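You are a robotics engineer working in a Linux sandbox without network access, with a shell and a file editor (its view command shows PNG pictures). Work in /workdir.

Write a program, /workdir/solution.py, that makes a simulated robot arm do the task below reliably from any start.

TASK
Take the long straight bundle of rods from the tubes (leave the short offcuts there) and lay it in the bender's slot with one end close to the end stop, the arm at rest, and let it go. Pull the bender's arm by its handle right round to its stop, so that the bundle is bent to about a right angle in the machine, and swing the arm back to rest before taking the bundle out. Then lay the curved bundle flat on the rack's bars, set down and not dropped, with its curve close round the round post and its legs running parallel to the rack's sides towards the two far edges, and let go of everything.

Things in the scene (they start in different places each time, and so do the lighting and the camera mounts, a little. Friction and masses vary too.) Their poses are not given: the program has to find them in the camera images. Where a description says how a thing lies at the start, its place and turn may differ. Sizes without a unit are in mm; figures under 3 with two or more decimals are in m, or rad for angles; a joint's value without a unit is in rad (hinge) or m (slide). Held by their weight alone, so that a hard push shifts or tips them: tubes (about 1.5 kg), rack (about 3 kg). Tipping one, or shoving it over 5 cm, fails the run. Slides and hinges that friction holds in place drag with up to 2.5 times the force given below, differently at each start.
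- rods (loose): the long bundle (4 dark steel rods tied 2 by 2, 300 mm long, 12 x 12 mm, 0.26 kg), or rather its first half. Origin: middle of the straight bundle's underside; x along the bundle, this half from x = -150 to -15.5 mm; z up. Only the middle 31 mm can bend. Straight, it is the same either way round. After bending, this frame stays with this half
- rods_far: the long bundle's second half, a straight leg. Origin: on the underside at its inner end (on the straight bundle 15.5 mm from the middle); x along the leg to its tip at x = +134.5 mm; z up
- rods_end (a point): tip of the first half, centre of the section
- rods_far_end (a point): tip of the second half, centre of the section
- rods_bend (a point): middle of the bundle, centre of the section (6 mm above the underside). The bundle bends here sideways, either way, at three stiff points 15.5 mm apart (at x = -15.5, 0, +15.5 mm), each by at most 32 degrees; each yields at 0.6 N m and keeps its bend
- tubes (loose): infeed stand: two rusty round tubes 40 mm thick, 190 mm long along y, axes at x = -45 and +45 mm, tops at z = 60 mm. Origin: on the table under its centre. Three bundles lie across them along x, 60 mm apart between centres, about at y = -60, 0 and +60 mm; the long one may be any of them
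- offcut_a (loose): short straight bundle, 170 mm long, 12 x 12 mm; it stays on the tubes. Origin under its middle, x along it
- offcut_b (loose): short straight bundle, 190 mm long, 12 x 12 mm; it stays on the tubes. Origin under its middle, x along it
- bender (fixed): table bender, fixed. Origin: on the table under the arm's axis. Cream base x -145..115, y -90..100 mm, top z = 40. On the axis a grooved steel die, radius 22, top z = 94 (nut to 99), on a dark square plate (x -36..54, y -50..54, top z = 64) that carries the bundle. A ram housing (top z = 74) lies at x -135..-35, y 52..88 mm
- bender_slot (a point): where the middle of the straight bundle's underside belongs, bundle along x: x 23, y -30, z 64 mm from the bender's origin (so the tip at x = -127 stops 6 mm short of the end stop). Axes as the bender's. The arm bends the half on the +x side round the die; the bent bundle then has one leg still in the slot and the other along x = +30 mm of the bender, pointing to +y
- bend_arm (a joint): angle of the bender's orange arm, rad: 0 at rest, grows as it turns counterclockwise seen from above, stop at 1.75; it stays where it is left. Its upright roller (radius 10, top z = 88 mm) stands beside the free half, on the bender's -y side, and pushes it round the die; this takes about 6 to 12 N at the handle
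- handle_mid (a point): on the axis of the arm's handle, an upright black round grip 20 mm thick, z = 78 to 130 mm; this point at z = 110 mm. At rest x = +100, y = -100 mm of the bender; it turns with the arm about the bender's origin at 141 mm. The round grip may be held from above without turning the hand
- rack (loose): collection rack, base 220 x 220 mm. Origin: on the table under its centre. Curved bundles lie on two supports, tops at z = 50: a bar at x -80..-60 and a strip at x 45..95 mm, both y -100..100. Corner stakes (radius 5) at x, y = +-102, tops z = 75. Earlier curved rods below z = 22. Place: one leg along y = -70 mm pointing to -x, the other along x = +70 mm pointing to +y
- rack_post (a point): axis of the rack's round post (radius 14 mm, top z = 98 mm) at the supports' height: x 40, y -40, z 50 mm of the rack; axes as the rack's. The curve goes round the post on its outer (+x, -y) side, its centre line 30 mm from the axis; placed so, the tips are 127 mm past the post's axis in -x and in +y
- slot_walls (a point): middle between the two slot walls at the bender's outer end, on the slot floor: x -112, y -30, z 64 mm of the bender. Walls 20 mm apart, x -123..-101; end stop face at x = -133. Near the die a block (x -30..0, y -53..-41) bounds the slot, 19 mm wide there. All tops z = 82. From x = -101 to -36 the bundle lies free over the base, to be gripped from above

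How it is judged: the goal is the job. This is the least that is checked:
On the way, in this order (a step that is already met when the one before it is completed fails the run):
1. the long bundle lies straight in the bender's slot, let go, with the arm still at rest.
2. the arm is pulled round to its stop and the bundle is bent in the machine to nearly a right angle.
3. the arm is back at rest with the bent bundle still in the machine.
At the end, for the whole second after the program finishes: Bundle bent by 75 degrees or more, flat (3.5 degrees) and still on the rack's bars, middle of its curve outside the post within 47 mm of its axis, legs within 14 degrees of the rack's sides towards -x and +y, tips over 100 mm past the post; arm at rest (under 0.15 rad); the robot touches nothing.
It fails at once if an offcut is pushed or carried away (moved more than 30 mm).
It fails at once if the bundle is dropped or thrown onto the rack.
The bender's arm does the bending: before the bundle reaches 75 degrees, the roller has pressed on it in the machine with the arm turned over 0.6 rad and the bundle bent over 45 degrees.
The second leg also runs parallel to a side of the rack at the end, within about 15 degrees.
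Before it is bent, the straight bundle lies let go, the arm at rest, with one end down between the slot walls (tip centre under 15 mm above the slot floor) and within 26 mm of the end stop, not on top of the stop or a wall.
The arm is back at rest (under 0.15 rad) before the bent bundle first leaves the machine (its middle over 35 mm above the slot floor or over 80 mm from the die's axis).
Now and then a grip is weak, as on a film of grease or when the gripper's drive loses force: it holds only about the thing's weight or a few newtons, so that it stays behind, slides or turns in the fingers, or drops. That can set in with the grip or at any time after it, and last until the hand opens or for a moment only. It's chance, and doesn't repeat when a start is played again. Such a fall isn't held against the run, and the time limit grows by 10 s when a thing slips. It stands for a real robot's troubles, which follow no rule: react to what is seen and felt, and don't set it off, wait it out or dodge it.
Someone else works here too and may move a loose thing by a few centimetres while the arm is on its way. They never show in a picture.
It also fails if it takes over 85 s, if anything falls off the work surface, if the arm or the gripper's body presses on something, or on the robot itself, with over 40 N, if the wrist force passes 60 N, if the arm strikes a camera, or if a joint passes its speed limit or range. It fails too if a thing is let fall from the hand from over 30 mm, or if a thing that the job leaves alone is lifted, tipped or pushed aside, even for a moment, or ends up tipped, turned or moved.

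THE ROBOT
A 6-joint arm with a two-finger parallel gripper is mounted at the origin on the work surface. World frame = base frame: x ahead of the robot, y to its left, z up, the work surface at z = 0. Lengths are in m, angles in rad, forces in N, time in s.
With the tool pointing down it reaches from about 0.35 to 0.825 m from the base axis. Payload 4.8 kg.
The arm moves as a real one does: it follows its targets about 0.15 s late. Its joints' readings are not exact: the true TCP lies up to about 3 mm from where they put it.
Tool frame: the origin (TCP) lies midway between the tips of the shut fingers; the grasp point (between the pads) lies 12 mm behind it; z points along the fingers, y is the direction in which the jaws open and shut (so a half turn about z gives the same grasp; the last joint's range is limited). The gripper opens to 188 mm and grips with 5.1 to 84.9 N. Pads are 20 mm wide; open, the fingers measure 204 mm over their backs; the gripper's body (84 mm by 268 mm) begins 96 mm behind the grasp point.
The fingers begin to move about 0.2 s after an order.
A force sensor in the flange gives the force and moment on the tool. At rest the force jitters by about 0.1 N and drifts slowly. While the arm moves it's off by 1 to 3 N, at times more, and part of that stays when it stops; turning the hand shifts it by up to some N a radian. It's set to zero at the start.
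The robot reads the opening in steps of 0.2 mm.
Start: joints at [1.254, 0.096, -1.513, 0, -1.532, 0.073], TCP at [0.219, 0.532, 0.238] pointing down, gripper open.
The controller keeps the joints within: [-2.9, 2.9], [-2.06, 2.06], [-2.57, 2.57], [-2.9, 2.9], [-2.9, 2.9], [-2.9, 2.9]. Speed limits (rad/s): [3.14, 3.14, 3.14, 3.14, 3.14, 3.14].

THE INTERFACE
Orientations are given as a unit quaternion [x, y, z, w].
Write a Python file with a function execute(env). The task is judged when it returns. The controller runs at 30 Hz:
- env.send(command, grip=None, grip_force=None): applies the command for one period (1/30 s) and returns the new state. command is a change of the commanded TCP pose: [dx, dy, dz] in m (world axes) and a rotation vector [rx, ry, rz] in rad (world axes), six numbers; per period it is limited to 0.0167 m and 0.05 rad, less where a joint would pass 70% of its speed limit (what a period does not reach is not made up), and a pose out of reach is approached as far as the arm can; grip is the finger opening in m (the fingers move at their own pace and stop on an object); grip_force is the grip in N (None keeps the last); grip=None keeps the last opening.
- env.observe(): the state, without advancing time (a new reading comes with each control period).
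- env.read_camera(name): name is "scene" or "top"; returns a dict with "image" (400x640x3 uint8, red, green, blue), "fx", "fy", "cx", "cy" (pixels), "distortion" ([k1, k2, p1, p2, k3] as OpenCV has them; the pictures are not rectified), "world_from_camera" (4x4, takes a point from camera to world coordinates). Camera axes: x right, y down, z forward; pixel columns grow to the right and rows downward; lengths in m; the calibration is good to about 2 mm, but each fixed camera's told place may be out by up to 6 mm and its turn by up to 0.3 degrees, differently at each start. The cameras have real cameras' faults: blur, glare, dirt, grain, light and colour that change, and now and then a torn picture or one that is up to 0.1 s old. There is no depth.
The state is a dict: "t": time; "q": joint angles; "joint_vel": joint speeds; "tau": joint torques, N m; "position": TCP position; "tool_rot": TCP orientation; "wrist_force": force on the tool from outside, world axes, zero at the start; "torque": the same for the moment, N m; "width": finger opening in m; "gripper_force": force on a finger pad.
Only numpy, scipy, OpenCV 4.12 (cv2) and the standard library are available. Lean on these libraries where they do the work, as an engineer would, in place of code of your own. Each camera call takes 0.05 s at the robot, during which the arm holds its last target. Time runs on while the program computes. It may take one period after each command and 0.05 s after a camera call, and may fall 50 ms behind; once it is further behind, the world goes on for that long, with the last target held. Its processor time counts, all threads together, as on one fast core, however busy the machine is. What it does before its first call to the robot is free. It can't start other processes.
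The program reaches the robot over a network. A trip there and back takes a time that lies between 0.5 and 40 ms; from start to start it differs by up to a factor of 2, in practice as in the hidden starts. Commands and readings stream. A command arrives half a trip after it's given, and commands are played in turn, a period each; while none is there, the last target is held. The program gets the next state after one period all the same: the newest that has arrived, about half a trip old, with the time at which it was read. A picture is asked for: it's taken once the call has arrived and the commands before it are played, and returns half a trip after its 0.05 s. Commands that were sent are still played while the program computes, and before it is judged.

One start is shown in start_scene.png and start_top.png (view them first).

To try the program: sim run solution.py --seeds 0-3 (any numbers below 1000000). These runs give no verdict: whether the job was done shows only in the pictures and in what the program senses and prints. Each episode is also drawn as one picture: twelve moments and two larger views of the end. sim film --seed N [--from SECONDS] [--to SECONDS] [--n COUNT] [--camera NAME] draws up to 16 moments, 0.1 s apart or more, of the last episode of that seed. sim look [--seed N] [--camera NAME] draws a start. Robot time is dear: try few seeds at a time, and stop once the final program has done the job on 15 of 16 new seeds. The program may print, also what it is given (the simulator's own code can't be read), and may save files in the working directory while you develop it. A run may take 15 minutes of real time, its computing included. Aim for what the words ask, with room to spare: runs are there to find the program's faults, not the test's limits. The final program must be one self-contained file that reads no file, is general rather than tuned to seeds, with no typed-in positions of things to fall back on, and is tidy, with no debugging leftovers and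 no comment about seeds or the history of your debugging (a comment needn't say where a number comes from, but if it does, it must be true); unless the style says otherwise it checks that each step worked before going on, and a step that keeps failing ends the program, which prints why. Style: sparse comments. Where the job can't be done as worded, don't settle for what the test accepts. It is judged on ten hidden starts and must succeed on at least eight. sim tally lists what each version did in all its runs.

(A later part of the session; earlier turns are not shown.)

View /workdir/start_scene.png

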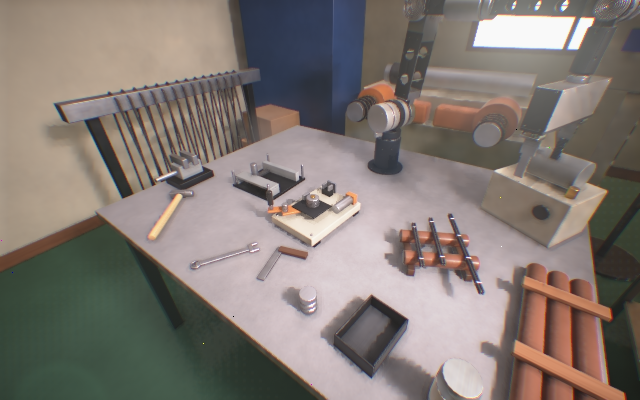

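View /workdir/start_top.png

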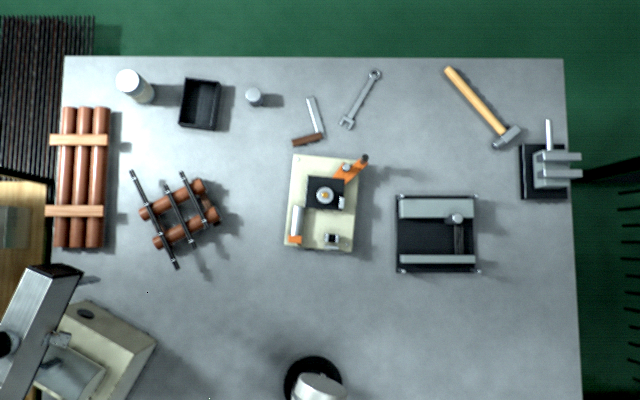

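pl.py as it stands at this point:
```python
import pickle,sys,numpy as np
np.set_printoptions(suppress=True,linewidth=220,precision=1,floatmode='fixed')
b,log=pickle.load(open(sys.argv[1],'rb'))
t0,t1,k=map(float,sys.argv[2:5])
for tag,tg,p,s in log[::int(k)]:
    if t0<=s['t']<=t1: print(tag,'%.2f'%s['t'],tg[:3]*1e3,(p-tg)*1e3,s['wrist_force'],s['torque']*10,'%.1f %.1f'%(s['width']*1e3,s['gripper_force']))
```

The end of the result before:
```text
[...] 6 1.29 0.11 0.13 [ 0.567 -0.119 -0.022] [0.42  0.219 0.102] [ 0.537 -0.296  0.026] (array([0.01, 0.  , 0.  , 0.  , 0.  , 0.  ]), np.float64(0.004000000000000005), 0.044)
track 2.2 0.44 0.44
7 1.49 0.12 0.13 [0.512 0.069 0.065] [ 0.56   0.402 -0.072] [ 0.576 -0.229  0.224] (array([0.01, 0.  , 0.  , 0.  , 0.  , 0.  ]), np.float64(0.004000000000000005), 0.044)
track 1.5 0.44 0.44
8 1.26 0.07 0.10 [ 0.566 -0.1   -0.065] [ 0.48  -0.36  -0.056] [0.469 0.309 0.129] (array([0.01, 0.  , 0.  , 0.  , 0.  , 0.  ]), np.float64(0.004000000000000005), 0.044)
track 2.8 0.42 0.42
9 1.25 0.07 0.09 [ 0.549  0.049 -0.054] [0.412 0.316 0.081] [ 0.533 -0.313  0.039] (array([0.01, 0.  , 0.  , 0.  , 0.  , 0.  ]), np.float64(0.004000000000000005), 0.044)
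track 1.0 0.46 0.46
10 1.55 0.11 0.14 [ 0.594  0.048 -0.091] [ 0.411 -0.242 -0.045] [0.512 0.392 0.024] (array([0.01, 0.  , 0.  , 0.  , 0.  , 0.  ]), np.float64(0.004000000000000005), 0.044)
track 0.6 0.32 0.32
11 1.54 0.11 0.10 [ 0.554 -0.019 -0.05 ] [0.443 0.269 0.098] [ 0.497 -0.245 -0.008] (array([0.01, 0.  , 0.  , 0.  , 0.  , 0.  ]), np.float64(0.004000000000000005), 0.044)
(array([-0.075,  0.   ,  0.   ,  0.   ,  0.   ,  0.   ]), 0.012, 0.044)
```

```bash
cd /workdir; sim run dev.py --seeds 0-1
```

```text
seed 0: stopped at 61.78 s: the program stopped with an error, or used up its computing time (61.78 s, 1.49 s of it while the program computed)
  peaks (forces smoothed over 0.04 s; joint_speed as a share of its limit): {'wrist_N': 21.2, 'joint_speed': 0.43}
  printed:
    Traceback (most recent call last):
      File "/workdir/dev.py", line 33, in execute
        pickle.dump((cams,looks),open('/workdir/data/%s_v.pkl'%name,'wb'))
        ~~~~~~~~~~~^^^^^^^^^^^^^^^^^^^^^^^^^^^^^^^^^^^^^^^^^^^^^^^^^^^^^^^
    OSError: [Errno 27] File too large
    grip [0.01 0.   0.   0.   0.   0.  ] 0.004000000000000005 0.044
    track 2.5 0.31 0.31
    track 2.9 0.3 0.3
    hand 22.6 [ -1.1  -0.    7.6  -0.  -27.5  -0. ] 0.23 0.23 0.011122 74.99857306480408
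    hand 25.8 [ -0.5  -0.   -1.   -0.  -12.5  -0. ] 0.25 0.25 0.011122 74.99841034412384
    down True [-0.023 -0.215 -0.464 -0.525  0.351 -0.685]
    slot [-121.748  -40.116   58.251] [178.057 -31.119  64.251] 0.43936515
    31.4 s, laying the bundle in the slot: the bundle does not lie right in the slot
    found [ 0.62  -0.107  0.066  3.027 -0.019  0.   ] 0.44949034
    grip [-0.075  0.     0.     0.     0.     0.   ] 0.012 0.044
    track 3.5 0.28 0.29
    track 15.9 0.32 0.32
    grip [0.08 0.   0.   0.   0.   0.  ] 0.012 0.044
    track 12.8 0.29 0.29
    grip [0.08 0.   0.   0.   0.   0.  ] 0.012 0.044
    track 34.8 0.27 0.31
    grip [0.08 0.   0.   0.   0.   0.  ] 0.012 0.044
    track 39.0 0.24 0.36
    43.0 s, laying the bundle in the slot: the bundle did not keep its place
    grip [0.08 0.   0.   0.   0.   0.  ] 0.012 0.044
    track 4.0 0.4 0.42
    track 42.2 0.17 0.3
    grip [0.08 0.   0.   0.   0.   0.  ] 0.012 0.044
    track 50.7 0.12 0.37
    grip [0.01 0.   0.   0.   0.   0.  ] 0.004000000000000005 0.044
    track 69.5 0.03 0.37
    grip [0.08 0.   0.   0.   0.   0.  ] 0.012 0.044
    track 15.5 0.35 0.36
    50.4 s, laying the bundle in the slot: the bundle did not keep its place
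    grip [0.08 0.   0.   0.   0.   0.  ] 0.012 0.044
    track 3.3 0.28 0.3
    track 40.1 0.24 0.3
    grip [0.08 0.   0.   0.   0.   0.  ] 0.012 0.044
    track 7.0 0.37 0.38
    track 40.8 0.18 0.32
    grip [0.08 0.   0.   0.   0.   0.  ] 0.012 0.044
    track 41.4 0.27 0.31
    grip [0.08 0.   0.   0.   0.   0.  ] 0.012 0.044
    track 11.1 0.31 0.32
    61.4 s, laying the bundle in the slot: the bundle did not keep its place
    FAIL laying the bundle in the slot failed 4 times
    r1042 offset [5.806 1.138 2.291] t 61.3833
seed 1: stopped at 85.00 s: out of time (85.0 s, 1.21 s of it while the program computed)
  peaks (forces smoothed over 0.04 s; joint_speed as a share of its limit): {'wrist_N': 33.44, 'joint_speed': 0.63}
  printed:
    grip [0.01 0.   0.   0.   0.   0.  ] 0.004000000000000005 0.044
    track 0.7 0.41 0.41
    track 1.1 0.47 0.47
    hand 21.6 [ -0.5   0.    7.2   0.  -30.   -0. ] 0.53 0.53 0.011122 74.99733039034709
    hand 23.2 [ 3.5 -0.   0.3  0.  20.   0. ] 0.57 0.57 0.011122 74.9973815783494
    down True [ 0.114  0.122 -0.155 -0.078  0.152 -1.015]
    slot [-83.471 -41.309  54.088] [215.45  -23.347  72.076] 0.3231736
    29.3 s, laying the bundle in the slot: the bundle does not lie right in the slot
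    found [ 0.629  0.09   0.058  0.105 -0.049 -0.   ] 0.46388292
    grip [-0.075  0.     0.     0.     0.     0.   ] 0.012 0.044
    track 1.0 0.4 0.4
    track 0.6 0.38 0.38
    hand 42.1 [ 0.7 -0.  15.2 -0.  62.5 -0. ] 0.59 0.59 0.010624 75.13775880444558
    hand 43.3 [-2.4 -0.  14.1  0.  50.   0. ] 0.57 0.57 0.010624 75.14145054240103
    down False [ 0.106 -0.255 -7.502 -1.151  0.301  0.367]
    slot [-83.532 -41.313  55.296] [215.475 -23.345  71.786] 0.31674793
    49.6 s, laying the bundle in the slot: the bundle does not lie right in the slot
    found [ 0.632  0.09   0.057  0.121 -0.082  0.   ] 0.46390432
    grip [0.08 0.   0.   0.   0.   0.  ] 0.012 0.044
    track 17.1 0.44 0.44
    grip [-0.075  0.     0.     0.     0.     0.   ] 0.00725123525414602 0.044
    track 15.1 0.44 0.44
    grip [0.08 0.   0.   0.   0.   0.  ] 0.012 0.044
    track 3.7 0.43 0.44
    track 3.8 0.38 0.38
    hand 65.5 [ 3.6 -0.   4.5  0.  72.5  0. ] 0.55 0.55 0.011288 73.22741448646411
    hand 66.3 [ 5.1 -0.   5.6 -0.  37.5  0. ] 0.49 0.49 0.011288 73.22847518487833
    down False [ 0.039  0.125 -7.181 -0.326  0.068  0.769]
    slot [-87.063 -42.523  53.384] [211.719 -23.078  72.121] 0.4186429
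    72.7 s, laying the bundle in the slot: the bundle does not lie right in the slot
    found [0.626 0.088 0.071 0.118 0.037 0.   ] 0.46537903
    grip [0.015 0.    0.    0.    0.    0.   ] 0.003979289127720347 0.044
    track 12.2 0.32 0.35
    grip [0.025 0.    0.    0.    0.    0.   ] 0.004000000000000005 0.044
    track 0.3 0.32 0.33
    track 6.7 0.32 0.32
seed 0 drawn, picture: /workdir/pics/film_16_0.png
seed 1 drawn, picture: /workdir/pics/film_16_1.png
2 run
```

View /workdir/pics/film_16_0.png

```bash
cd /workdir; ls -la data | grep r; python3 pl.py data/r1042.pkl 0 31 6
```

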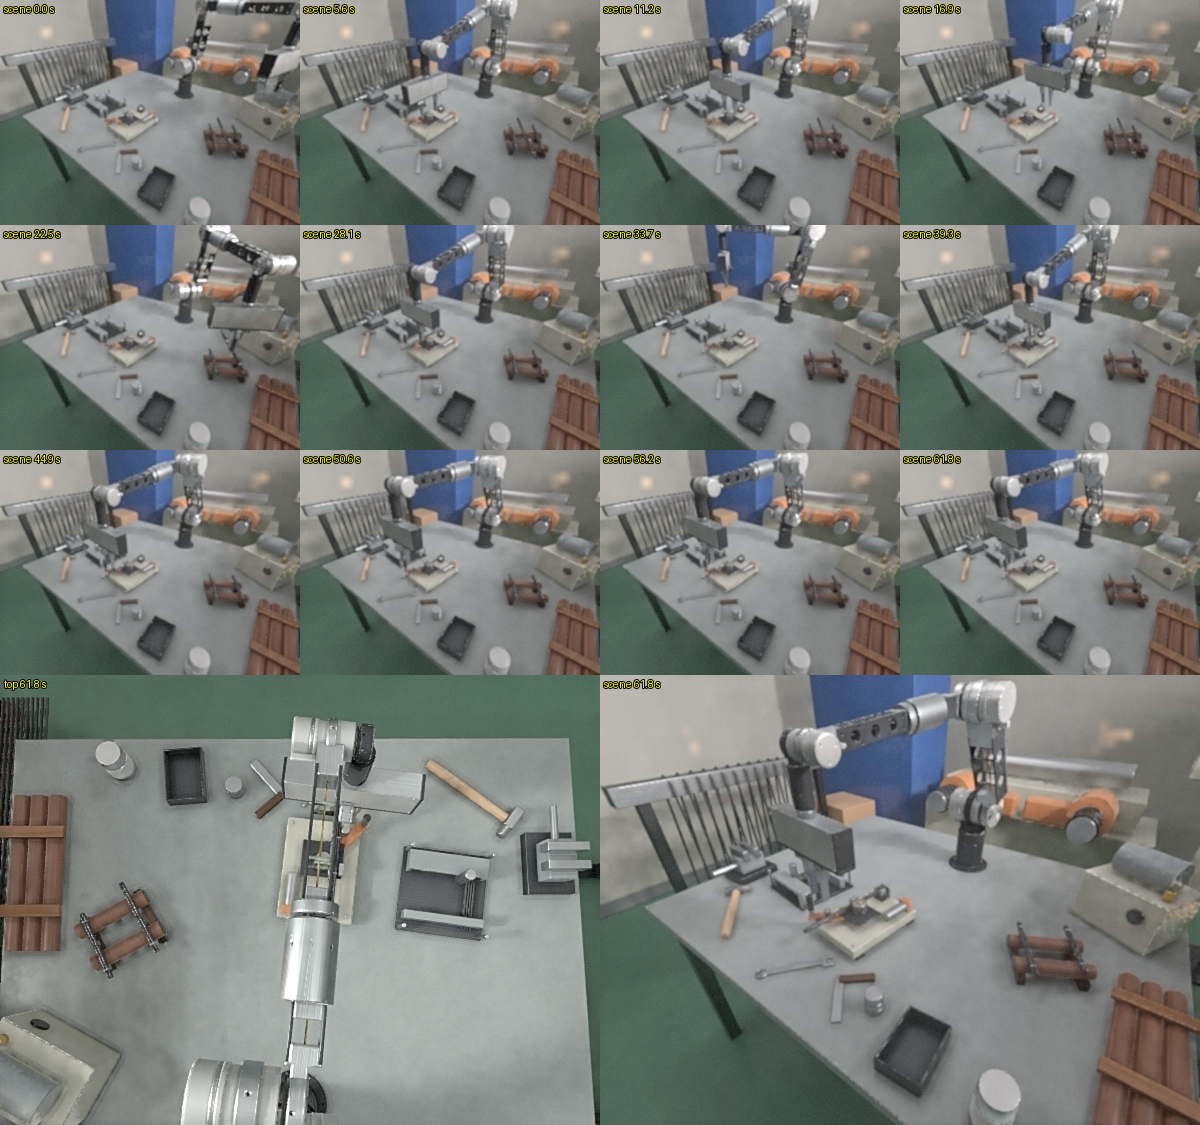

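```text
drwxr-xr-x 2 agent agent     4096 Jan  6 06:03 .
drwxr-xr-x 4 agent agent     4096 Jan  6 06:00 ..
-rw-r--r-- 1 agent agent   440836 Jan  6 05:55 e1_6005.pkl
-rw-r--r-- 1 agent agent   452896 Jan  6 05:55 e1_6009.pkl
-rw-r--r-- 1 agent agent  7683575 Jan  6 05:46 g0_869.pkl
-rw-r--r-- 1 agent agent  7683575 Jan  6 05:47 g10_6007.pkl
-rw-r--r-- 1 agent agent  7683575 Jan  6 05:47 g11_6308.pkl
-rw-r--r-- 1 agent agent  7683575 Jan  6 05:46 g1_870.pkl
-rw-r--r-- 1 agent agent  7683575 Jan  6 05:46 g2_2069.pkl
-rw-r--r-- 1 agent agent  7683575 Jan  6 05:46 g3_2070.pkl
-rw-r--r-- 1 agent agent  7683575 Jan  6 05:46 g4_2067.pkl
-rw-r--r-- 1 agent agent  7683575 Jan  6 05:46 g5_2068.pkl
-rw-r--r-- 1 agent agent  7683575 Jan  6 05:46 g6_4020.pkl
-rw-r--r-- 1 agent agent  7683575 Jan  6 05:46 g7_4145.pkl
-rw-r--r-- 1 agent agent  7683575 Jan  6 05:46 g8_4142.pkl
-rw-r--r-- 1 agent agent  7683575 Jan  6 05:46 g9_4148.pkl
-rw-r--r-- 1 agent agent  1019575 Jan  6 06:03 r1042.pkl
-rw-r--r-- 1 agent agent 67108864 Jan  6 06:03 r1042_v.pkl
calibrate 1.18 [220.2 530.6 237.1] [-0.0 -0.0 -0.0 -0.2  0.1 -0.3] [ 0.5 -0.4 -0.0] [-0.0 -0.6 -0.2] 188.1 8.1
rise/move 1.38 [220.2 530.6 256.7] [ -0.3   0.1 -19.1   0.5   0.9   0.2] [ -1.6   1.4 -12.5] [-1.2 -4.7 -0.3] 187.2 2.2
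calibrate/travel 1.58 [221.3 530.2 267.0] [-10.8   2.4 -12.3  12.7   7.1   9.6] [ -7.4   3.8 -15.5] [0.1 0.6 0.0] 146.1 0.0
calibrate/travel 1.78 [236.9 524.2 265.4] [-22.9   8.9  -4.8  10.4   2.6   9.7] [ -6.5   3.1 -16.6] [-0.6 -0.9  0.0] 98.4 0.0
calibrate/travel 1.98 [269.7 509.8 262.2] [-37.8  15.8  -1.5   7.2   2.5   9.8] [ -6.3   3.2 -16.3] [-0.1 -0.5  0.1] 90.1 0.0
calibrate/travel 2.18 [316.7 484.6 257.5] [-48.6  25.8   2.9   2.5  -2.6   9.5] [ -7.4   3.6 -15.5] [ 0.0 -0.4  0.0] 90.0 0.0
calibrate/travel 2.38 [373.0 446.4 251.4] [-54.6  38.5   5.8  -0.7  -6.7   8.4] [ -7.3   3.7 -16.3] [ 0.3 -0.5 -0.0] 90.0 0.0
calibrate/travel 2.58 [432.3 393.9 244.4] [-55.8  51.1   6.8  -1.9  -7.4   7.0] [ -6.6   3.9 -15.8] [ 0.1 -0.7  0.0] 90.0 0.0
calibrate/travel 2.78 [488.3 328.2 236.8] [-51.5  62.6   7.3  -1.1  -7.6   5.4] [ -5.8   3.7 -17.5] [-0.1 -0.6  0.1] 90.0 0.0
calibrate/travel 2.98 [535.2 252.8 229.0] [-42.8  71.3   7.4  -1.5  -8.1   5.1] [ -7.3   2.7 -15.7] [-0.2 -0.6  0.1] 90.0 0.0
calibrate/travel 3.18 [569.5 173.4 221.5] [-31.3  75.1   7.2  -1.1  -8.5   4.4] [ -7.3   2.4 -16.3] [-0.6 -0.7  0.3] 90.0 0.0
calibrate/travel 3.38 [590.6  96.7 214.6] [-19.2  73.0   6.6   0.3  -8.8   3.8] [ -7.1   3.2 -16.2] [-0.4 -0.7  0.0] 90.0 0.0
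calibrate/travel 3.58 [600.4  29.4 208.7] [-8.6 62.8  5.8 -1.5 -9.0  3.4] [ -7.3   2.9 -15.9] [-0.5 -0.5  0.1] 90.0 0.0
calibrate/travel 3.78 [602.8 -23.3 204.2] [-2.0 49.6  4.7  0.5 -8.9  3.0] [ -7.7   1.4 -15.2] [-1.7 -0.4  0.1] 90.0 0.0
calibrate/travel 3.98 [601.8 -57.7 201.2] [ 0.9 34.9  3.4  5.5 -9.0  2.9] [ -8.7   2.9 -15.2] [-1.0 -0.1  0.1] 90.0 0.0
calibrate/travel 4.18 [600.8 -71.8 200.0] [ 1.0 18.5  2.0 11.0 -9.0  2.9] [ -8.4   2.0 -16.4] [-1.1  0.1  0.2] 90.0 0.0
calibrate/move 4.38 [600.8 -72.1 182.5] [ 0.8  8.2 17.3 14.9 -9.1  1.7] [ -9.3   2.6 -15.4] [-0.8  0.3  0.1] 90.0 0.0
calibrate/move 4.58 [600.8 -72.1 136.4] [ 1.1  6.8 37.3 14.4 -9.2  0.9] [ -8.1   2.7 -14.9] [-0.7  0.1  0.3] 90.0 0.0
calibrate/move 4.78 [600.8 -72.1 112.0] [-0.4  4.3 18.8  5.7 -7.9  3.9] [ -8.9   2.6 -17.1] [-0.5  0.1  0.1] 90.0 0.0
calibrate/settle 4.98 [600.8 -72.1 112.0] [-0.7  0.8  2.1 -0.4 -2.1  2.4] [ -8.3   2.7 -16.5] [-0.5  0.0  0.1] 90.0 0.0
calibrate/descend 5.18 [600.8 -72.1 104.6] [ 0.3 -0.7  7.4 -1.6  0.7 -1.5] [ -8.9   2.2 -15.1] [-0.6  0.4  0.2] 90.0 0.0
calibrate/descend 5.38 [600.8 -72.1  93.5] [ 0.2 -0.8  9.3 -1.5  1.1 -1.2] [ -8.1   3.5 -15.3] [-0.4 -0.0  0.2] 90.0 0.0
calibrate/descend 5.58 [600.8 -72.1  88.0] [-0.1 -0.8  4.0 -1.5  1.1 -0.1] [ -8.5   2.7 -16.2] [-0.5 -0.0  0.3] 90.0 0.0
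feel_centre/settle 5.78 [600.8 -72.1  88.0] [-0.1 -0.8  0.7 -1.5  1.2 -0.1] [ -8.1   2.5 -15.8] [-0.5 -0.0  0.3] 90.0 0.0
close/wait 5.98 [600.8 -72.1  88.0] [ 0.0 -0.8  0.3 -1.1  1.2 -0.3] [ -8.2   2.7 -15.9] [-0.5  0.1 -0.1] 90.0 0.0
feel_centre/close 6.18 [600.9 -72.1  88.0] [-0.1 -0.8  0.2 -1.0  1.2 -0.3] [ -8.1   2.8 -16.0] [-0.5  0.1  0.1] 55.9 0.0
feel_centre/close 6.38 [596.8 -71.6  88.0] [-1.6 -0.9 -0.5 -3.8  2.5 13.8] [-12.8   4.2  -4.8] [ 2.1 12.3 -0.0] 43.2 15.0
calibrate/open 6.58 [602.0 -72.2  88.0] [-1.3 -1.0 -0.5 -3.8  2.2  8.6] [-5.9  3.3 -7.4] [ 0.5  3.0 -0.1] 42.7 37.9
calibrate/open 6.78 [602.0 -72.2  88.0] [-1.3 -1.0 -0.5 -3.8  3.2  6.9] [ -8.0   3.3 -10.2] [0.1 2.3 0.0] 43.7 7.1
calibrate/open 6.98 [602.0 -72.2  88.0] [-2.2 -0.9 -3.1 -4.0  3.0  7.8] [ -8.7   3.3 -16.2] [-0.2  0.4  0.2] 74.0 0.0
calibrate/move 7.18 [602.0 -72.2  88.0] [-1.6 -0.9 -2.9 24.6  3.0  6.1] [ -8.4   3.3 -15.7] [-0.5 -0.3  0.1] 76.0 0.0
calibrate/move 7.38 [601.9 -72.2  88.0] [-1.4 -1.4 -1.7 90.1  2.8  2.6] [ -7.4   2.6 -16.0] [-0.6 -0.3  0.2] 76.0 0.0
calibrate/move 7.58 [601.7 -72.2  88.0] [ -1.2  -1.7  -0.1 152.7   2.5  -0.1] [ -5.7   3.1 -16.7] [-0.3 -0.7  0.1] 76.0 0.0
calibrate/move 7.78 [601.6 -72.1  88.0] [ -0.9  -1.8   0.3 194.6   2.1  -1.3] [ -4.4   3.5 -16.7] [-0.4 -1.4 -0.1] 76.0 0.0
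calibrate/move 7.98 [601.4 -72.1  88.0] [ -0.7  -1.8   0.3 213.8   1.7  -1.8] [ -3.3   1.3 -16.0] [-1.0 -1.7  0.0] 76.0 0.0
calibrate/move 8.18 [601.2 -72.1  88.0] [ -0.5  -1.8   0.3 204.5   1.1  -2.2] [ -1.0   0.1 -16.0] [-1.5 -2.6 -0.3] 76.0 0.0
calibrate/move 8.38 [601.0 -72.1  88.0] [ -0.3  -1.8   0.3 171.1   0.6  -2.4] [ -0.5  -1.6 -15.7] [-2.0 -2.9 -0.3] 76.0 0.0
calibrate/move 8.58 [600.9 -72.1  88.0] [ -0.6  -2.4   0.3 120.6   1.0  -2.3] [  1.0  -3.3 -16.8] [-2.9 -3.3 -0.7] 76.0 0.0
calibrate/move 8.78 [600.8 -72.1  88.0] [-0.7 -2.4  0.2 55.1  1.0 -1.1] [  2.1  -4.6 -16.0] [-3.3 -3.5 -0.9] 76.0 0.0
feel_centre/settle 8.98 [600.8 -72.1  88.0] [-0.8 -2.4  0.2  1.6  1.0 -0.3] [  0.9  -5.7 -15.7] [-3.5 -3.2 -0.7] 76.0 0.0
feel_centre/settle 9.18 [600.8 -72.1  88.0] [-0.8 -2.3  0.2 -7.2  1.0 -0.2] [  0.7  -5.7 -15.9] [-3.4 -3.2 -0.8] 76.0 0.0
feel_centre/settle 9.38 [600.8 -72.1  88.0] [-0.8 -2.4  0.2 -7.6  0.9 -0.2] [  1.1  -5.5 -16.0] [-3.6 -3.2 -0.8] 76.0 0.0
feel_centre/settle 9.58 [600.8 -72.1  88.0] [-0.7 -1.9  0.2 -5.6  0.9 -0.2] [  0.8  -5.7 -15.8] [-3.4 -3.1 -0.8] 76.0 0.0
close/wait 9.78 [600.8 -72.1  88.0] [-0.5 -0.6  0.2 -1.4  1.0 -0.2] [  1.0  -6.3 -16.0] [-3.7 -3.2 -0.9] 76.0 0.0
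close/wait 9.98 [600.8 -72.1  88.0] [-0.5 -0.1  0.2 -0.1  1.0 -0.2] [  1.2  -6.3 -15.5] [-3.8 -3.4 -0.8] 70.7 0.0
feel_centre/close 10.18 [600.8 -72.1  88.0] [-0.7 -1.8  0.3  5.4  1.3 -3.6] [  1.4  -9.0 -15.5] [-8.9 -3.8 -0.9] 43.0 15.2
feel_centre/wait 10.38 [600.8 -72.5  88.0] [-0.7 -1.3  0.3  4.9  1.3 -3.5] [  1.3  -8.0 -16.4] [-11.0  -3.0  -0.9] 43.0 15.0
calibrate/open 10.58 [601.0 -70.7  88.0] [-0.7 -1.3  0.3  5.0  1.2 -3.2] [  1.5  -7.9 -16.5] [-10.8  -3.1  -1.0] 42.5 40.0
calibrate/open 10.78 [601.0 -70.7  88.0] [-0.3  2.2  0.2  6.2  1.2  0.2] [  0.9  -6.0 -15.1] [-3.9 -3.4 -0.7] 68.1 0.0
calibrate/move 10.98 [600.9 -71.0  94.7] [-0.2  3.9 -6.7  8.3  1.4  0.3] [  1.4  -5.2 -16.1] [-3.6 -3.1 -0.8] 75.9 0.0
calibrate/move 11.18 [600.8 -72.1 115.0] [ -1.6   5.0 -18.2   6.9   7.4  -0.0] [  0.9  -5.0 -17.6] [-3.3 -3.2 -0.8] 76.0 0.0
calibrate/move 11.38 [575.9 -75.8 111.6] [23.7  8.7 -0.1  4.1 -4.5  0.8] [  2.9  -4.7 -14.7] [-2.8 -4.9 -0.8] 76.0 0.0
calibrate/move 11.58 [523.8 -83.8 104.5] [42.6 11.7  5.9  0.5 -3.2  0.7] [  2.2  -4.6 -16.1] [-3.1 -4.0 -0.9] 76.0 0.0
calibrate/move 11.78 [491.7 -88.7 100.1] [24.7  8.7  4.7 -1.0  4.3  0.2] [  2.4  -6.1 -16.1] [-3.5 -3.5 -1.0] 76.0 0.0
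calibrate/descend 11.98 [491.0 -88.8  89.8] [ 2.0  5.1 10.9 -1.3  5.4  0.2] [  1.4  -5.7 -15.2] [-3.6 -3.3 -0.8] 76.0 0.0
calibrate/descend 12.18 [491.0 -88.8  74.5] [-0.3  4.2 14.8 -0.5 -1.3  0.5] [  1.4  -4.9 -16.3] [-3.4 -3.3 -0.8] 76.0 0.0
calibrate/descend 12.38 [491.0 -88.8  72.0] [-0.4  1.6  6.2 -0.4 -4.2  0.6] [  0.6  -5.0 -15.7] [-3.4 -3.0 -0.8] 76.0 0.0
feel_centre/settle 12.58 [491.0 -88.8  72.0] [-0.4 -0.1  3.3 -0.4 -1.9  0.5] [  2.0  -4.7 -15.7] [-3.2 -3.6 -0.9] 76.0 0.0
feel_centre/settle 12.78 [491.0 -88.8  72.0] [-0.2 -0.5  1.0 -0.3 -0.1  0.4] [  1.7  -4.5 -15.6] [-3.1 -3.5 -0.8] 76.0 0.0
close/wait 12.98 [491.0 -88.8  72.0] [ 0.2 -0.5  0.0 -0.4 -0.2  0.5] [  1.8  -5.2 -15.5] [-3.2 -3.6 -0.8] 76.0 0.0
feel_centre/close 13.18 [491.0 -88.8  72.0] [ 0.3 -0.5 -0.0 -0.3 -0.3  0.4] [  1.9  -5.1 -15.5] [-3.3 -3.5 -1.0] 49.8 0.0
feel_centre/close 13.38 [490.9 -89.0  72.0] [ 0.3 -0.6 -0.0  0.1 -0.3  0.3] [  1.4  -5.6 -16.2] [-5.3 -3.1 -0.9] 35.9 15.0
calibrate/open 13.58 [490.9 -89.0  72.0] [ 0.3 -0.6 -0.0  0.1 -0.3  0.3] [  1.2  -5.2 -15.7] [-5.1 -2.9 -0.9] 35.7 40.3
calibrate/open 13.78 [490.9 -89.0  72.0] [ 0.3 -0.6 -0.0  0.1 -0.4  0.4] [  1.2  -5.3 -15.5] [-3.7 -3.2 -0.8] 36.5 0.0
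calibrate/open 13.98 [490.9 -89.0  72.0] [ 0.3 -0.5 -0.0  0.1 -0.4  0.5] [  1.0  -5.2 -15.3] [-3.3 -3.3 -0.9] 59.3 0.0
calibrate/move 14.18 [490.9 -89.0  54.0] [ 1.1 -0.7 15.3  0.1 -2.5  0.4] [  1.4  -5.4 -14.1] [-3.3 -3.5 -0.7] 59.9 0.0
calibrate/settle 14.38 [490.9 -89.0  48.0] [-0.3 -0.5  4.2 -0.0  0.8  0.5] [  1.2  -5.9 -16.5] [-3.6 -3.4 -0.9] 59.9 0.0
calibrate/descend 14.58 [490.9 -89.0  47.5] [-0.3 -0.5  0.9 -0.1  0.4  0.4] [  1.4  -5.4 -16.1] [-3.6 -3.4 -0.9] 59.9 0.0
calibrate/descend 14.78 [490.9 -89.0  44.8] [-0.0 -0.5  2.1 -0.8  0.0  0.4] [  1.3  -5.2 -15.8] [-3.3 -3.4 -0.8] 59.9 0.0
calibrate/descend 14.98 [490.9 -89.0  42.0] [-0.1 -0.5  2.2 -1.5  0.0  0.4] [  1.1  -5.2 -16.0] [-3.4 -3.3 -0.9] 59.9 0.0
calibrate/descend 15.18 [490.9 -89.0  39.2] [-0.1 -0.5  2.2 -1.6  0.1  0.4] [  0.8  -5.3 -15.4] [-3.4 -3.2 -0.9] 59.9 0.0
calibrate/descend 15.38 [490.9 -89.0  36.5] [-0.1 -0.5  2.2 -1.5 -0.0  0.4] [  0.9  -6.0 -15.9] [-3.6 -3.3 -0.9] 59.9 0.0
calibrate/descend 15.58 [490.9 -89.0  37.7] [ 0.2 -0.5  0.0 -2.2 -0.2  0.2] [-1.2 -5.0 -7.0] [-1.7  3.7 -0.9] 59.9 3.9
rise/move 15.78 [490.9 -89.0  58.7] [  0.2  -0.5 -18.7  -2.2  -0.1  -0.0] [ 1.9 -6.0 -8.7] [-4.1 -3.1 -0.8] 59.9 3.6
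rise/move 15.98 [490.9 -89.0 110.5] [ -4.8   0.3 -47.5  -1.3  12.4   0.2] [  1.1  -4.9 -17.9] [-3.3 -3.3 -0.8] 44.7 0.0
rise/move 16.18 [490.9 -89.0 144.2] [ -0.7   0.2 -32.3   0.2   4.1   0.3] [  1.8  -5.9 -14.9] [-3.6 -3.6 -0.9] 44.0 0.0
pick/travel 16.38 [494.6 -80.7 145.1] [-2.5 -7.5 -9.1 -9.9 -1.1  0.4] [  0.5  -5.7 -15.7] [-3.7 -2.9 -0.7] 44.0 0.0
pick/travel 16.58 [506.8 -48.9 145.4] [ -9.3 -28.2  -4.5 -39.8  -5.1   0.6] [  1.0  -5.8 -15.8] [-4.1 -3.4 -0.7] 44.0 0.0
pick/travel 16.78 [522.4   5.8 146.0] [-11.8 -47.4  -4.1 -63.0  -4.0   0.5] [  0.8  -5.8 -16.3] [-3.9 -3.1 -0.9] 44.0 0.0
pick/travel 16.98 [533.4  80.1 146.7] [ -7.7 -63.7  -4.1 -79.5  -1.2   0.4] [  2.3  -4.9 -15.5] [-3.6 -3.5 -0.7] 44.0 0.0
pick/travel 17.18 [532.9 166.6 147.5] [  3.1 -73.8  -4.2 -88.2  -3.1   0.8] [  0.8  -3.1 -16.4] [-3.2 -3.5 -0.8] 44.0 0.0
pick/travel 17.38 [518.0 254.7 148.3] [ 16.5 -74.6  -4.2 -88.2  -6.3   1.6] [  1.5  -3.4 -16.9] [-2.8 -3.5 -0.7] 44.0 0.0
pick/travel 17.58 [492.2 333.0 149.0] [ 25.1 -66.6  -4.2 -79.3  -2.2   1.1] [  0.5  -0.9 -16.7] [-1.8 -3.2 -0.3] 44.0 0.0
pick/travel 17.78 [463.8 392.4 149.6] [ 25.9 -50.1  -4.2 -59.9   0.6   0.4] [ -0.1  -0.6 -15.1] [-1.3 -3.1 -0.5] 44.0 0.0
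pick/travel 17.98 [442.9 427.5 149.9] [ 17.5 -29.0  -4.0 -32.7   1.2   0.1] [ -1.1   0.2 -15.5] [-1.7 -3.0 -0.4] 44.0 0.0
pick/settle 18.18 [436.8 436.8 150.0] [ 5.0 -8.3 -3.9 -6.8  1.1  0.3] [ -1.8   0.0 -16.9] [-0.8 -2.0 -0.3] 44.0 0.0
pick/move 18.77 [436.8 436.8 149.2] [ 0.1 -1.1 -3.0  2.1  0.7  0.2] [ -0.6  -1.0 -15.7] [-1.9 -2.6 -0.3] 44.0 0.0
pick/move 18.97 [436.8 436.8 119.8] [ 0.6 -0.5 23.1  1.1  0.5  0.2] [ -0.8  -0.7 -13.7] [-2.0 -2.6 -0.3] 44.0 0.0
pick/settle 19.17 [436.8 436.8 102.0] [ 0.6  0.7 11.9  0.3 -0.3  0.7] [ -1.2   0.5 -16.5] [-1.1 -2.5 -0.4] 44.0 0.0
pick/settle 19.37 [436.8 436.8 102.0] [0.0 0.3 0.5 0.1 0.3 0.4] [ -1.7  -0.6 -16.8] [-1.8 -2.3 -0.4] 44.0 0.0
pick/descend 19.57 [436.8 436.8  92.5] [ 0.3  0.6  7.6  0.1 -1.6  1.0] [ -0.2   0.1 -15.0] [-1.3 -2.7 -0.3] 44.0 0.0
pick/descend 19.77 [436.8 436.8  81.0] [-0.1  0.3  8.8  0.1 -0.5  0.7] [ -0.8  -0.1 -15.5] [-1.4 -2.7 -0.4] 44.0 0.0
pick/descend 19.97 [436.8 436.8  69.6] [-0.2  0.1  8.8  0.1 -0.2  0.6] [ -1.0  -0.2 -15.2] [-1.5 -2.4 -0.4] 44.0 0.0
pick/descend 20.17 [436.8 436.8  62.0] [-0.2  0.1  5.1  0.1 -0.3  0.6] [ -0.7  -0.2 -15.5] [-1.4 -2.7 -0.4] 44.0 0.0
pick/settle 20.37 [436.8 436.8  62.0] [-0.2  0.0 -0.1  0.1  0.1  0.4] [ -1.1  -0.9 -15.7] [-1.8 -2.7 -0.2] 44.0 0.0
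close/wait 20.95 [436.8 436.8  62.0] [-0.1  0.2 -0.4  0.1 -0.2  0.5] [ -0.4  -0.4 -15.9] [-1.7 -2.6 -0.3] 44.0 0.0
pick/close 21.15 [436.8 436.8  62.0] [-0.2 -0.1 -0.4  1.1  0.5  0.7] [ -2.0   1.2 -14.6] [ 0.7 -0.3 -0.3] 11.3 75.1
rise/move 21.35 [436.9 436.6  62.5] [-0.1 -0.0 -0.9  0.9  0.2  0.1] [ -0.9  -0.2 -15.3] [-1.3 -2.2 -0.3] 11.1 75.0
rise/move 21.55 [436.9 436.6  84.0] [ -0.4  -0.3 -22.3   0.9   1.5  -0.3] [  0.4   1.8 -17.0] [ 0.6 -4.7 -0.4] 11.1 75.0
rise/move 21.75 [436.9 436.6 122.1] [ -4.3  -4.9 -39.6   0.8  17.9  -5.9] [ -0.6   1.6 -19.4] [-1.0 -3.1 -0.3] 11.1 75.0
rise/move 21.95 [436.9 436.6 148.0] [  0.7   1.0 -29.4   1.0  -0.9   0.6] [ -0.7   0.9 -18.6] [-0.9 -3.2 -0.2] 11.1 75.0
transfer/settle 22.15 [436.9 436.6 150.0] [  1.8   2.2 -11.5   0.9  -6.0   2.4] [ -0.7   0.2 -18.2] [-1.4 -3.0 -0.3] 11.1 75.0
transfer/settle 22.35 [436.9 436.6 150.0] [ 0.3  0.6 -9.3  0.9 -1.3  0.9] [ -0.9   0.6 -19.1] [-1.4 -2.6 -0.3] 11.1 75.0
transfer/settle 22.55 [436.9 436.6 150.0] [-0.2  0.0 -4.1  0.9  0.3  0.2] [ -0.8  -0.2 -19.2] [-1.5 -2.9 -0.3] 11.1 75.0
transfer/travel 23.13 [439.3 434.4 150.0] [-2.6  2.2  0.7  4.5  0.6  0.1] [ -0.4   0.1 -18.8] [-1.3 -3.0 -0.3] 11.1 75.0
transfer/travel 23.33 [457.8 416.3 150.0] [-16.8  16.5   1.1  27.7   0.0   0.6] [ -1.4   0.9 -18.5] [-0.8 -2.2 -0.3] 11.1 75.0
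transfer/travel 23.53 [491.1 379.5 150.0] [-28.4  32.3   2.7  48.8  -2.8   1.5] [ -1.1   1.5 -19.2] [-0.5 -2.1 -0.4] 11.1 75.0
transfer/travel 23.73 [532.3 324.2 150.0] [-33.9  48.2   3.2  65.5  -4.5   1.9] [ -0.8  -0.1 -18.3] [-1.1 -2.5 -0.5] 11.1 75.0
transfer/travel 23.93 [573.2 252.5 150.0] [-32.5  62.4   1.1  76.7  -2.5   1.1] [  1.0  -0.1 -19.0] [-0.8 -3.3 -0.5] 11.1 75.0
transfer/travel 24.13 [606.3 170.0 150.0] [-24.9  72.0  -0.2  81.5  -1.3   0.7] [  0.8  -1.1 -18.6] [-1.8 -3.7 -0.5] 11.1 75.0
transfer/travel 24.33 [627.1  85.2 150.0] [-13.9  74.2  -0.4  79.5  -0.3   0.4] [  1.2  -3.1 -18.0] [-2.5 -4.2 -0.7] 11.1 75.0
transfer/travel 24.53 [635.7   7.7 150.0] [-3.0 67.8 -0.2 69.8 -0.3  0.4] [  1.5  -4.2 -17.5] [-2.7 -4.1 -0.5] 11.1 75.0
transfer/travel 24.73 [635.8 -53.8 150.0] [ 4.4 50.5 -0.0 49.0 -0.3 -0.6] [  0.2  -5.3 -18.6] [-4.0 -3.6 -0.7] 11.1 75.0
transfer/travel 24.93 [632.7 -93.0 150.0] [ 6.9 33.0 -0.0 30.5 -0.2 -0.6] [  1.6  -4.5 -19.1] [-4.1 -3.8 -0.8] 11.1 75.0
transfer/travel 25.13 [ 631.1 -106.5  150.0] [ 5.7 12.3 -0.0  8.6 -0.1 -0.7] [  1.5  -6.0 -18.8] [-4.5 -3.5 -0.8] 11.1 75.0
transfer/settle 25.33 [ 631.1 -106.5  150.0] [ 4.6  2.5 -0.1 -1.6 -0.1 -0.5] [  1.0  -4.9 -18.5] [-3.5 -3.6 -0.6] 11.1 75.0
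transfer/settle 25.53 [ 631.1 -106.5  150.0] [ 4.4  1.3 -0.0 -1.7 -0.2 -0.4] [  1.2  -4.9 -17.8] [-3.1 -3.4 -0.7] 11.1 75.0
transfer/settle 25.73 [ 631.1 -106.5  150.0] [ 2.8  0.2 -1.0 -0.7  1.8 -0.4] [  1.2  -4.8 -17.5] [-3.2 -3.5 -0.7] 11.1 75.0
set_down/move 26.32 [ 631.1 -106.5  143.4] [-0.5 -0.2  5.8 -0.1  2.9 -0.5] [  1.6  -5.4 -17.5] [-3.4 -3.8 -0.8] 11.1 75.0
set_down/move 26.52 [ 631.1 -106.5  118.8] [ 0.2 -0.3 20.6 -0.1 -4.1 -0.4] [  1.0  -4.5 -17.2] [-3.1 -3.5 -0.8] 11.1 75.0
set_down/settle 26.72 [ 631.1 -106.5  118.0] [-0.4 -0.2  5.7 -0.1 -3.2 -0.4] [  1.1  -5.2 -19.0] [-3.4 -3.3 -0.7] 11.1 75.0
set_down/settle 26.92 [ 631.1 -106.5  118.0] [-0.1 -0.2  3.4 -0.0 -1.8 -0.4] [  1.2  -5.5 -18.5] [-3.5 -3.4 -0.9] 11.1 75.0
set_down/settle 27.12 [ 631.1 -106.5  118.0] [ 0.3 -0.2  1.5 -0.1 -1.0 -0.4] [  1.8  -5.0 -18.9] [-3.3 -3.7 -0.9] 11.1 75.0
set_down/descend 27.32 [ 631.1 -106.5  118.0] [ 0.1 -0.2 -0.1 -0.1 -0.1 -0.4] [  1.9  -4.8 -18.8] [-3.3 -3.8 -0.8] 11.1 75.0
set_down/descend 27.52 [ 631.1 -106.5  110.2] [ 0.2 -0.2  5.3 -0.0 -0.5 -0.4] [  1.8  -4.5 -17.6] [-3.2 -3.6 -0.8] 11.1 75.0
set_down/descend 27.72 [ 631.1 -106.5  102.3] [-0.0 -0.2  5.8 -0.0 -0.1 -0.4] [  1.4  -5.0 -18.6] [-3.3 -3.5 -0.8] 11.1 75.0
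set_down/descend 27.92 [ 631.1 -106.5   94.5] [-0.1 -0.2  5.9 -0.0 -0.1 -0.4] [  1.3  -5.2 -18.1] [-3.2 -3.4 -0.7] 11.1 75.0
set_down/descend 28.12 [ 631.1 -106.5   86.7] [-0.0 -0.2  5.9 -0.0 -0.1 -0.4] [  1.0  -4.9 -17.8] [-3.2 -3.6 -0.7] 11.1 75.0
set_down/descend 28.32 [ 631.1 -106.5   78.8] [-0.1 -0.2  5.9 -0.1 -0.1 -0.4] [  1.2  -4.8 -18.1] [-3.3 -3.6 -1.0] 11.1 75.0
set_down/descend 28.52 [ 631.1 -106.5   71.0] [-0.1 -0.2  5.9 -0.3 -0.1 -0.4] [  1.3  -5.9 -18.2] [-3.4 -3.8 -0.8] 11.1 75.0
set_down/descend 28.72 [ 631.1 -106.5   71.0] [-0.3 -0.2  0.1 -0.4  0.5 -0.4] [  2.1  -4.4 -18.4] [-3.2 -3.8 -1.0] 11.1 75.0
set_down/descend 28.92 [ 631.1 -106.5   68.1] [ 0.1 -0.2  1.8 -0.5 -0.3 -0.4] [  1.5  -4.8 -18.0] [-3.2 -3.6 -0.8] 11.1 75.0
set_down/descend 29.12 [ 631.1 -106.5   65.2] [-0.0 -0.2  1.9 -0.7 -0.0 -0.4] [  1.6  -5.4 -17.9] [-3.5 -3.5 -0.8] 11.1 75.0
set_down/descend 29.32 [ 631.1 -106.5   62.4] [-0.0 -0.2  3.2 -0.7  0.2 -0.5] [  1.3  -5.0 -12.6] [-2.2 -3.2 -0.9] 11.1 75.0
transfer/open 29.52 [ 631.1 -106.5   65.5] [-0.0 -0.2 -0.0 -0.8  0.4 -0.8] [ 1.2 -4.9 -9.0] [-2.5 -3.1 -0.8] 11.6 40.0
transfer/open 29.72 [ 631.1 -106.5   65.5] [-0.4 -0.2 -0.5 -0.9  1.4 -0.6] [  1.5  -5.2 -15.1] [-3.3 -3.4 -1.0] 19.9 0.0
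rise/move 29.92 [ 631.1 -106.5   90.1] [ -1.1  -0.1 -25.5  -0.9   3.3  -0.5] [  2.6  -4.6 -17.3] [-3.4 -4.4 -0.8] 20.9 0.0
rise/move 30.12 [ 631.1 -106.5  133.4] [ -4.9   0.4 -41.4  -0.9  15.4  -0.7] [  0.8  -4.8 -15.9] [-3.0 -3.4 -0.8] 21.1 0.0
load/travel 30.32 [ 631.8 -107.3  145.1] [ -0.8   0.7 -16.1   9.0   1.9  -0.7] [  1.6  -5.3 -14.7] [-3.4 -3.5 -0.8] 21.1 0.0
load/travel 30.52 [ 642.5 -119.9  145.9] [ -8.6  12.5  -6.1 112.7  -2.0  -0.5] [ -1.1  -5.7 -14.7] [-3.4 -1.1 -0.9] 21.1 0.0
load/travel 30.72 [ 660.9 -143.2  147.5] [-12.9  25.1  -4.4 205.8  -3.9  -0.5] [ -0.3  -6.3 -16.5] [-4.0 -2.9 -0.8] 21.1 0.0
load/travel 30.92 [ 678.5 -167.6  149.1] [-11.8  26.4  -4.4 206.3  -0.8  -2.3] [  0.6  -9.2 -16.1] [-4.8 -3.1 -1.0] 21.1 0.0
```

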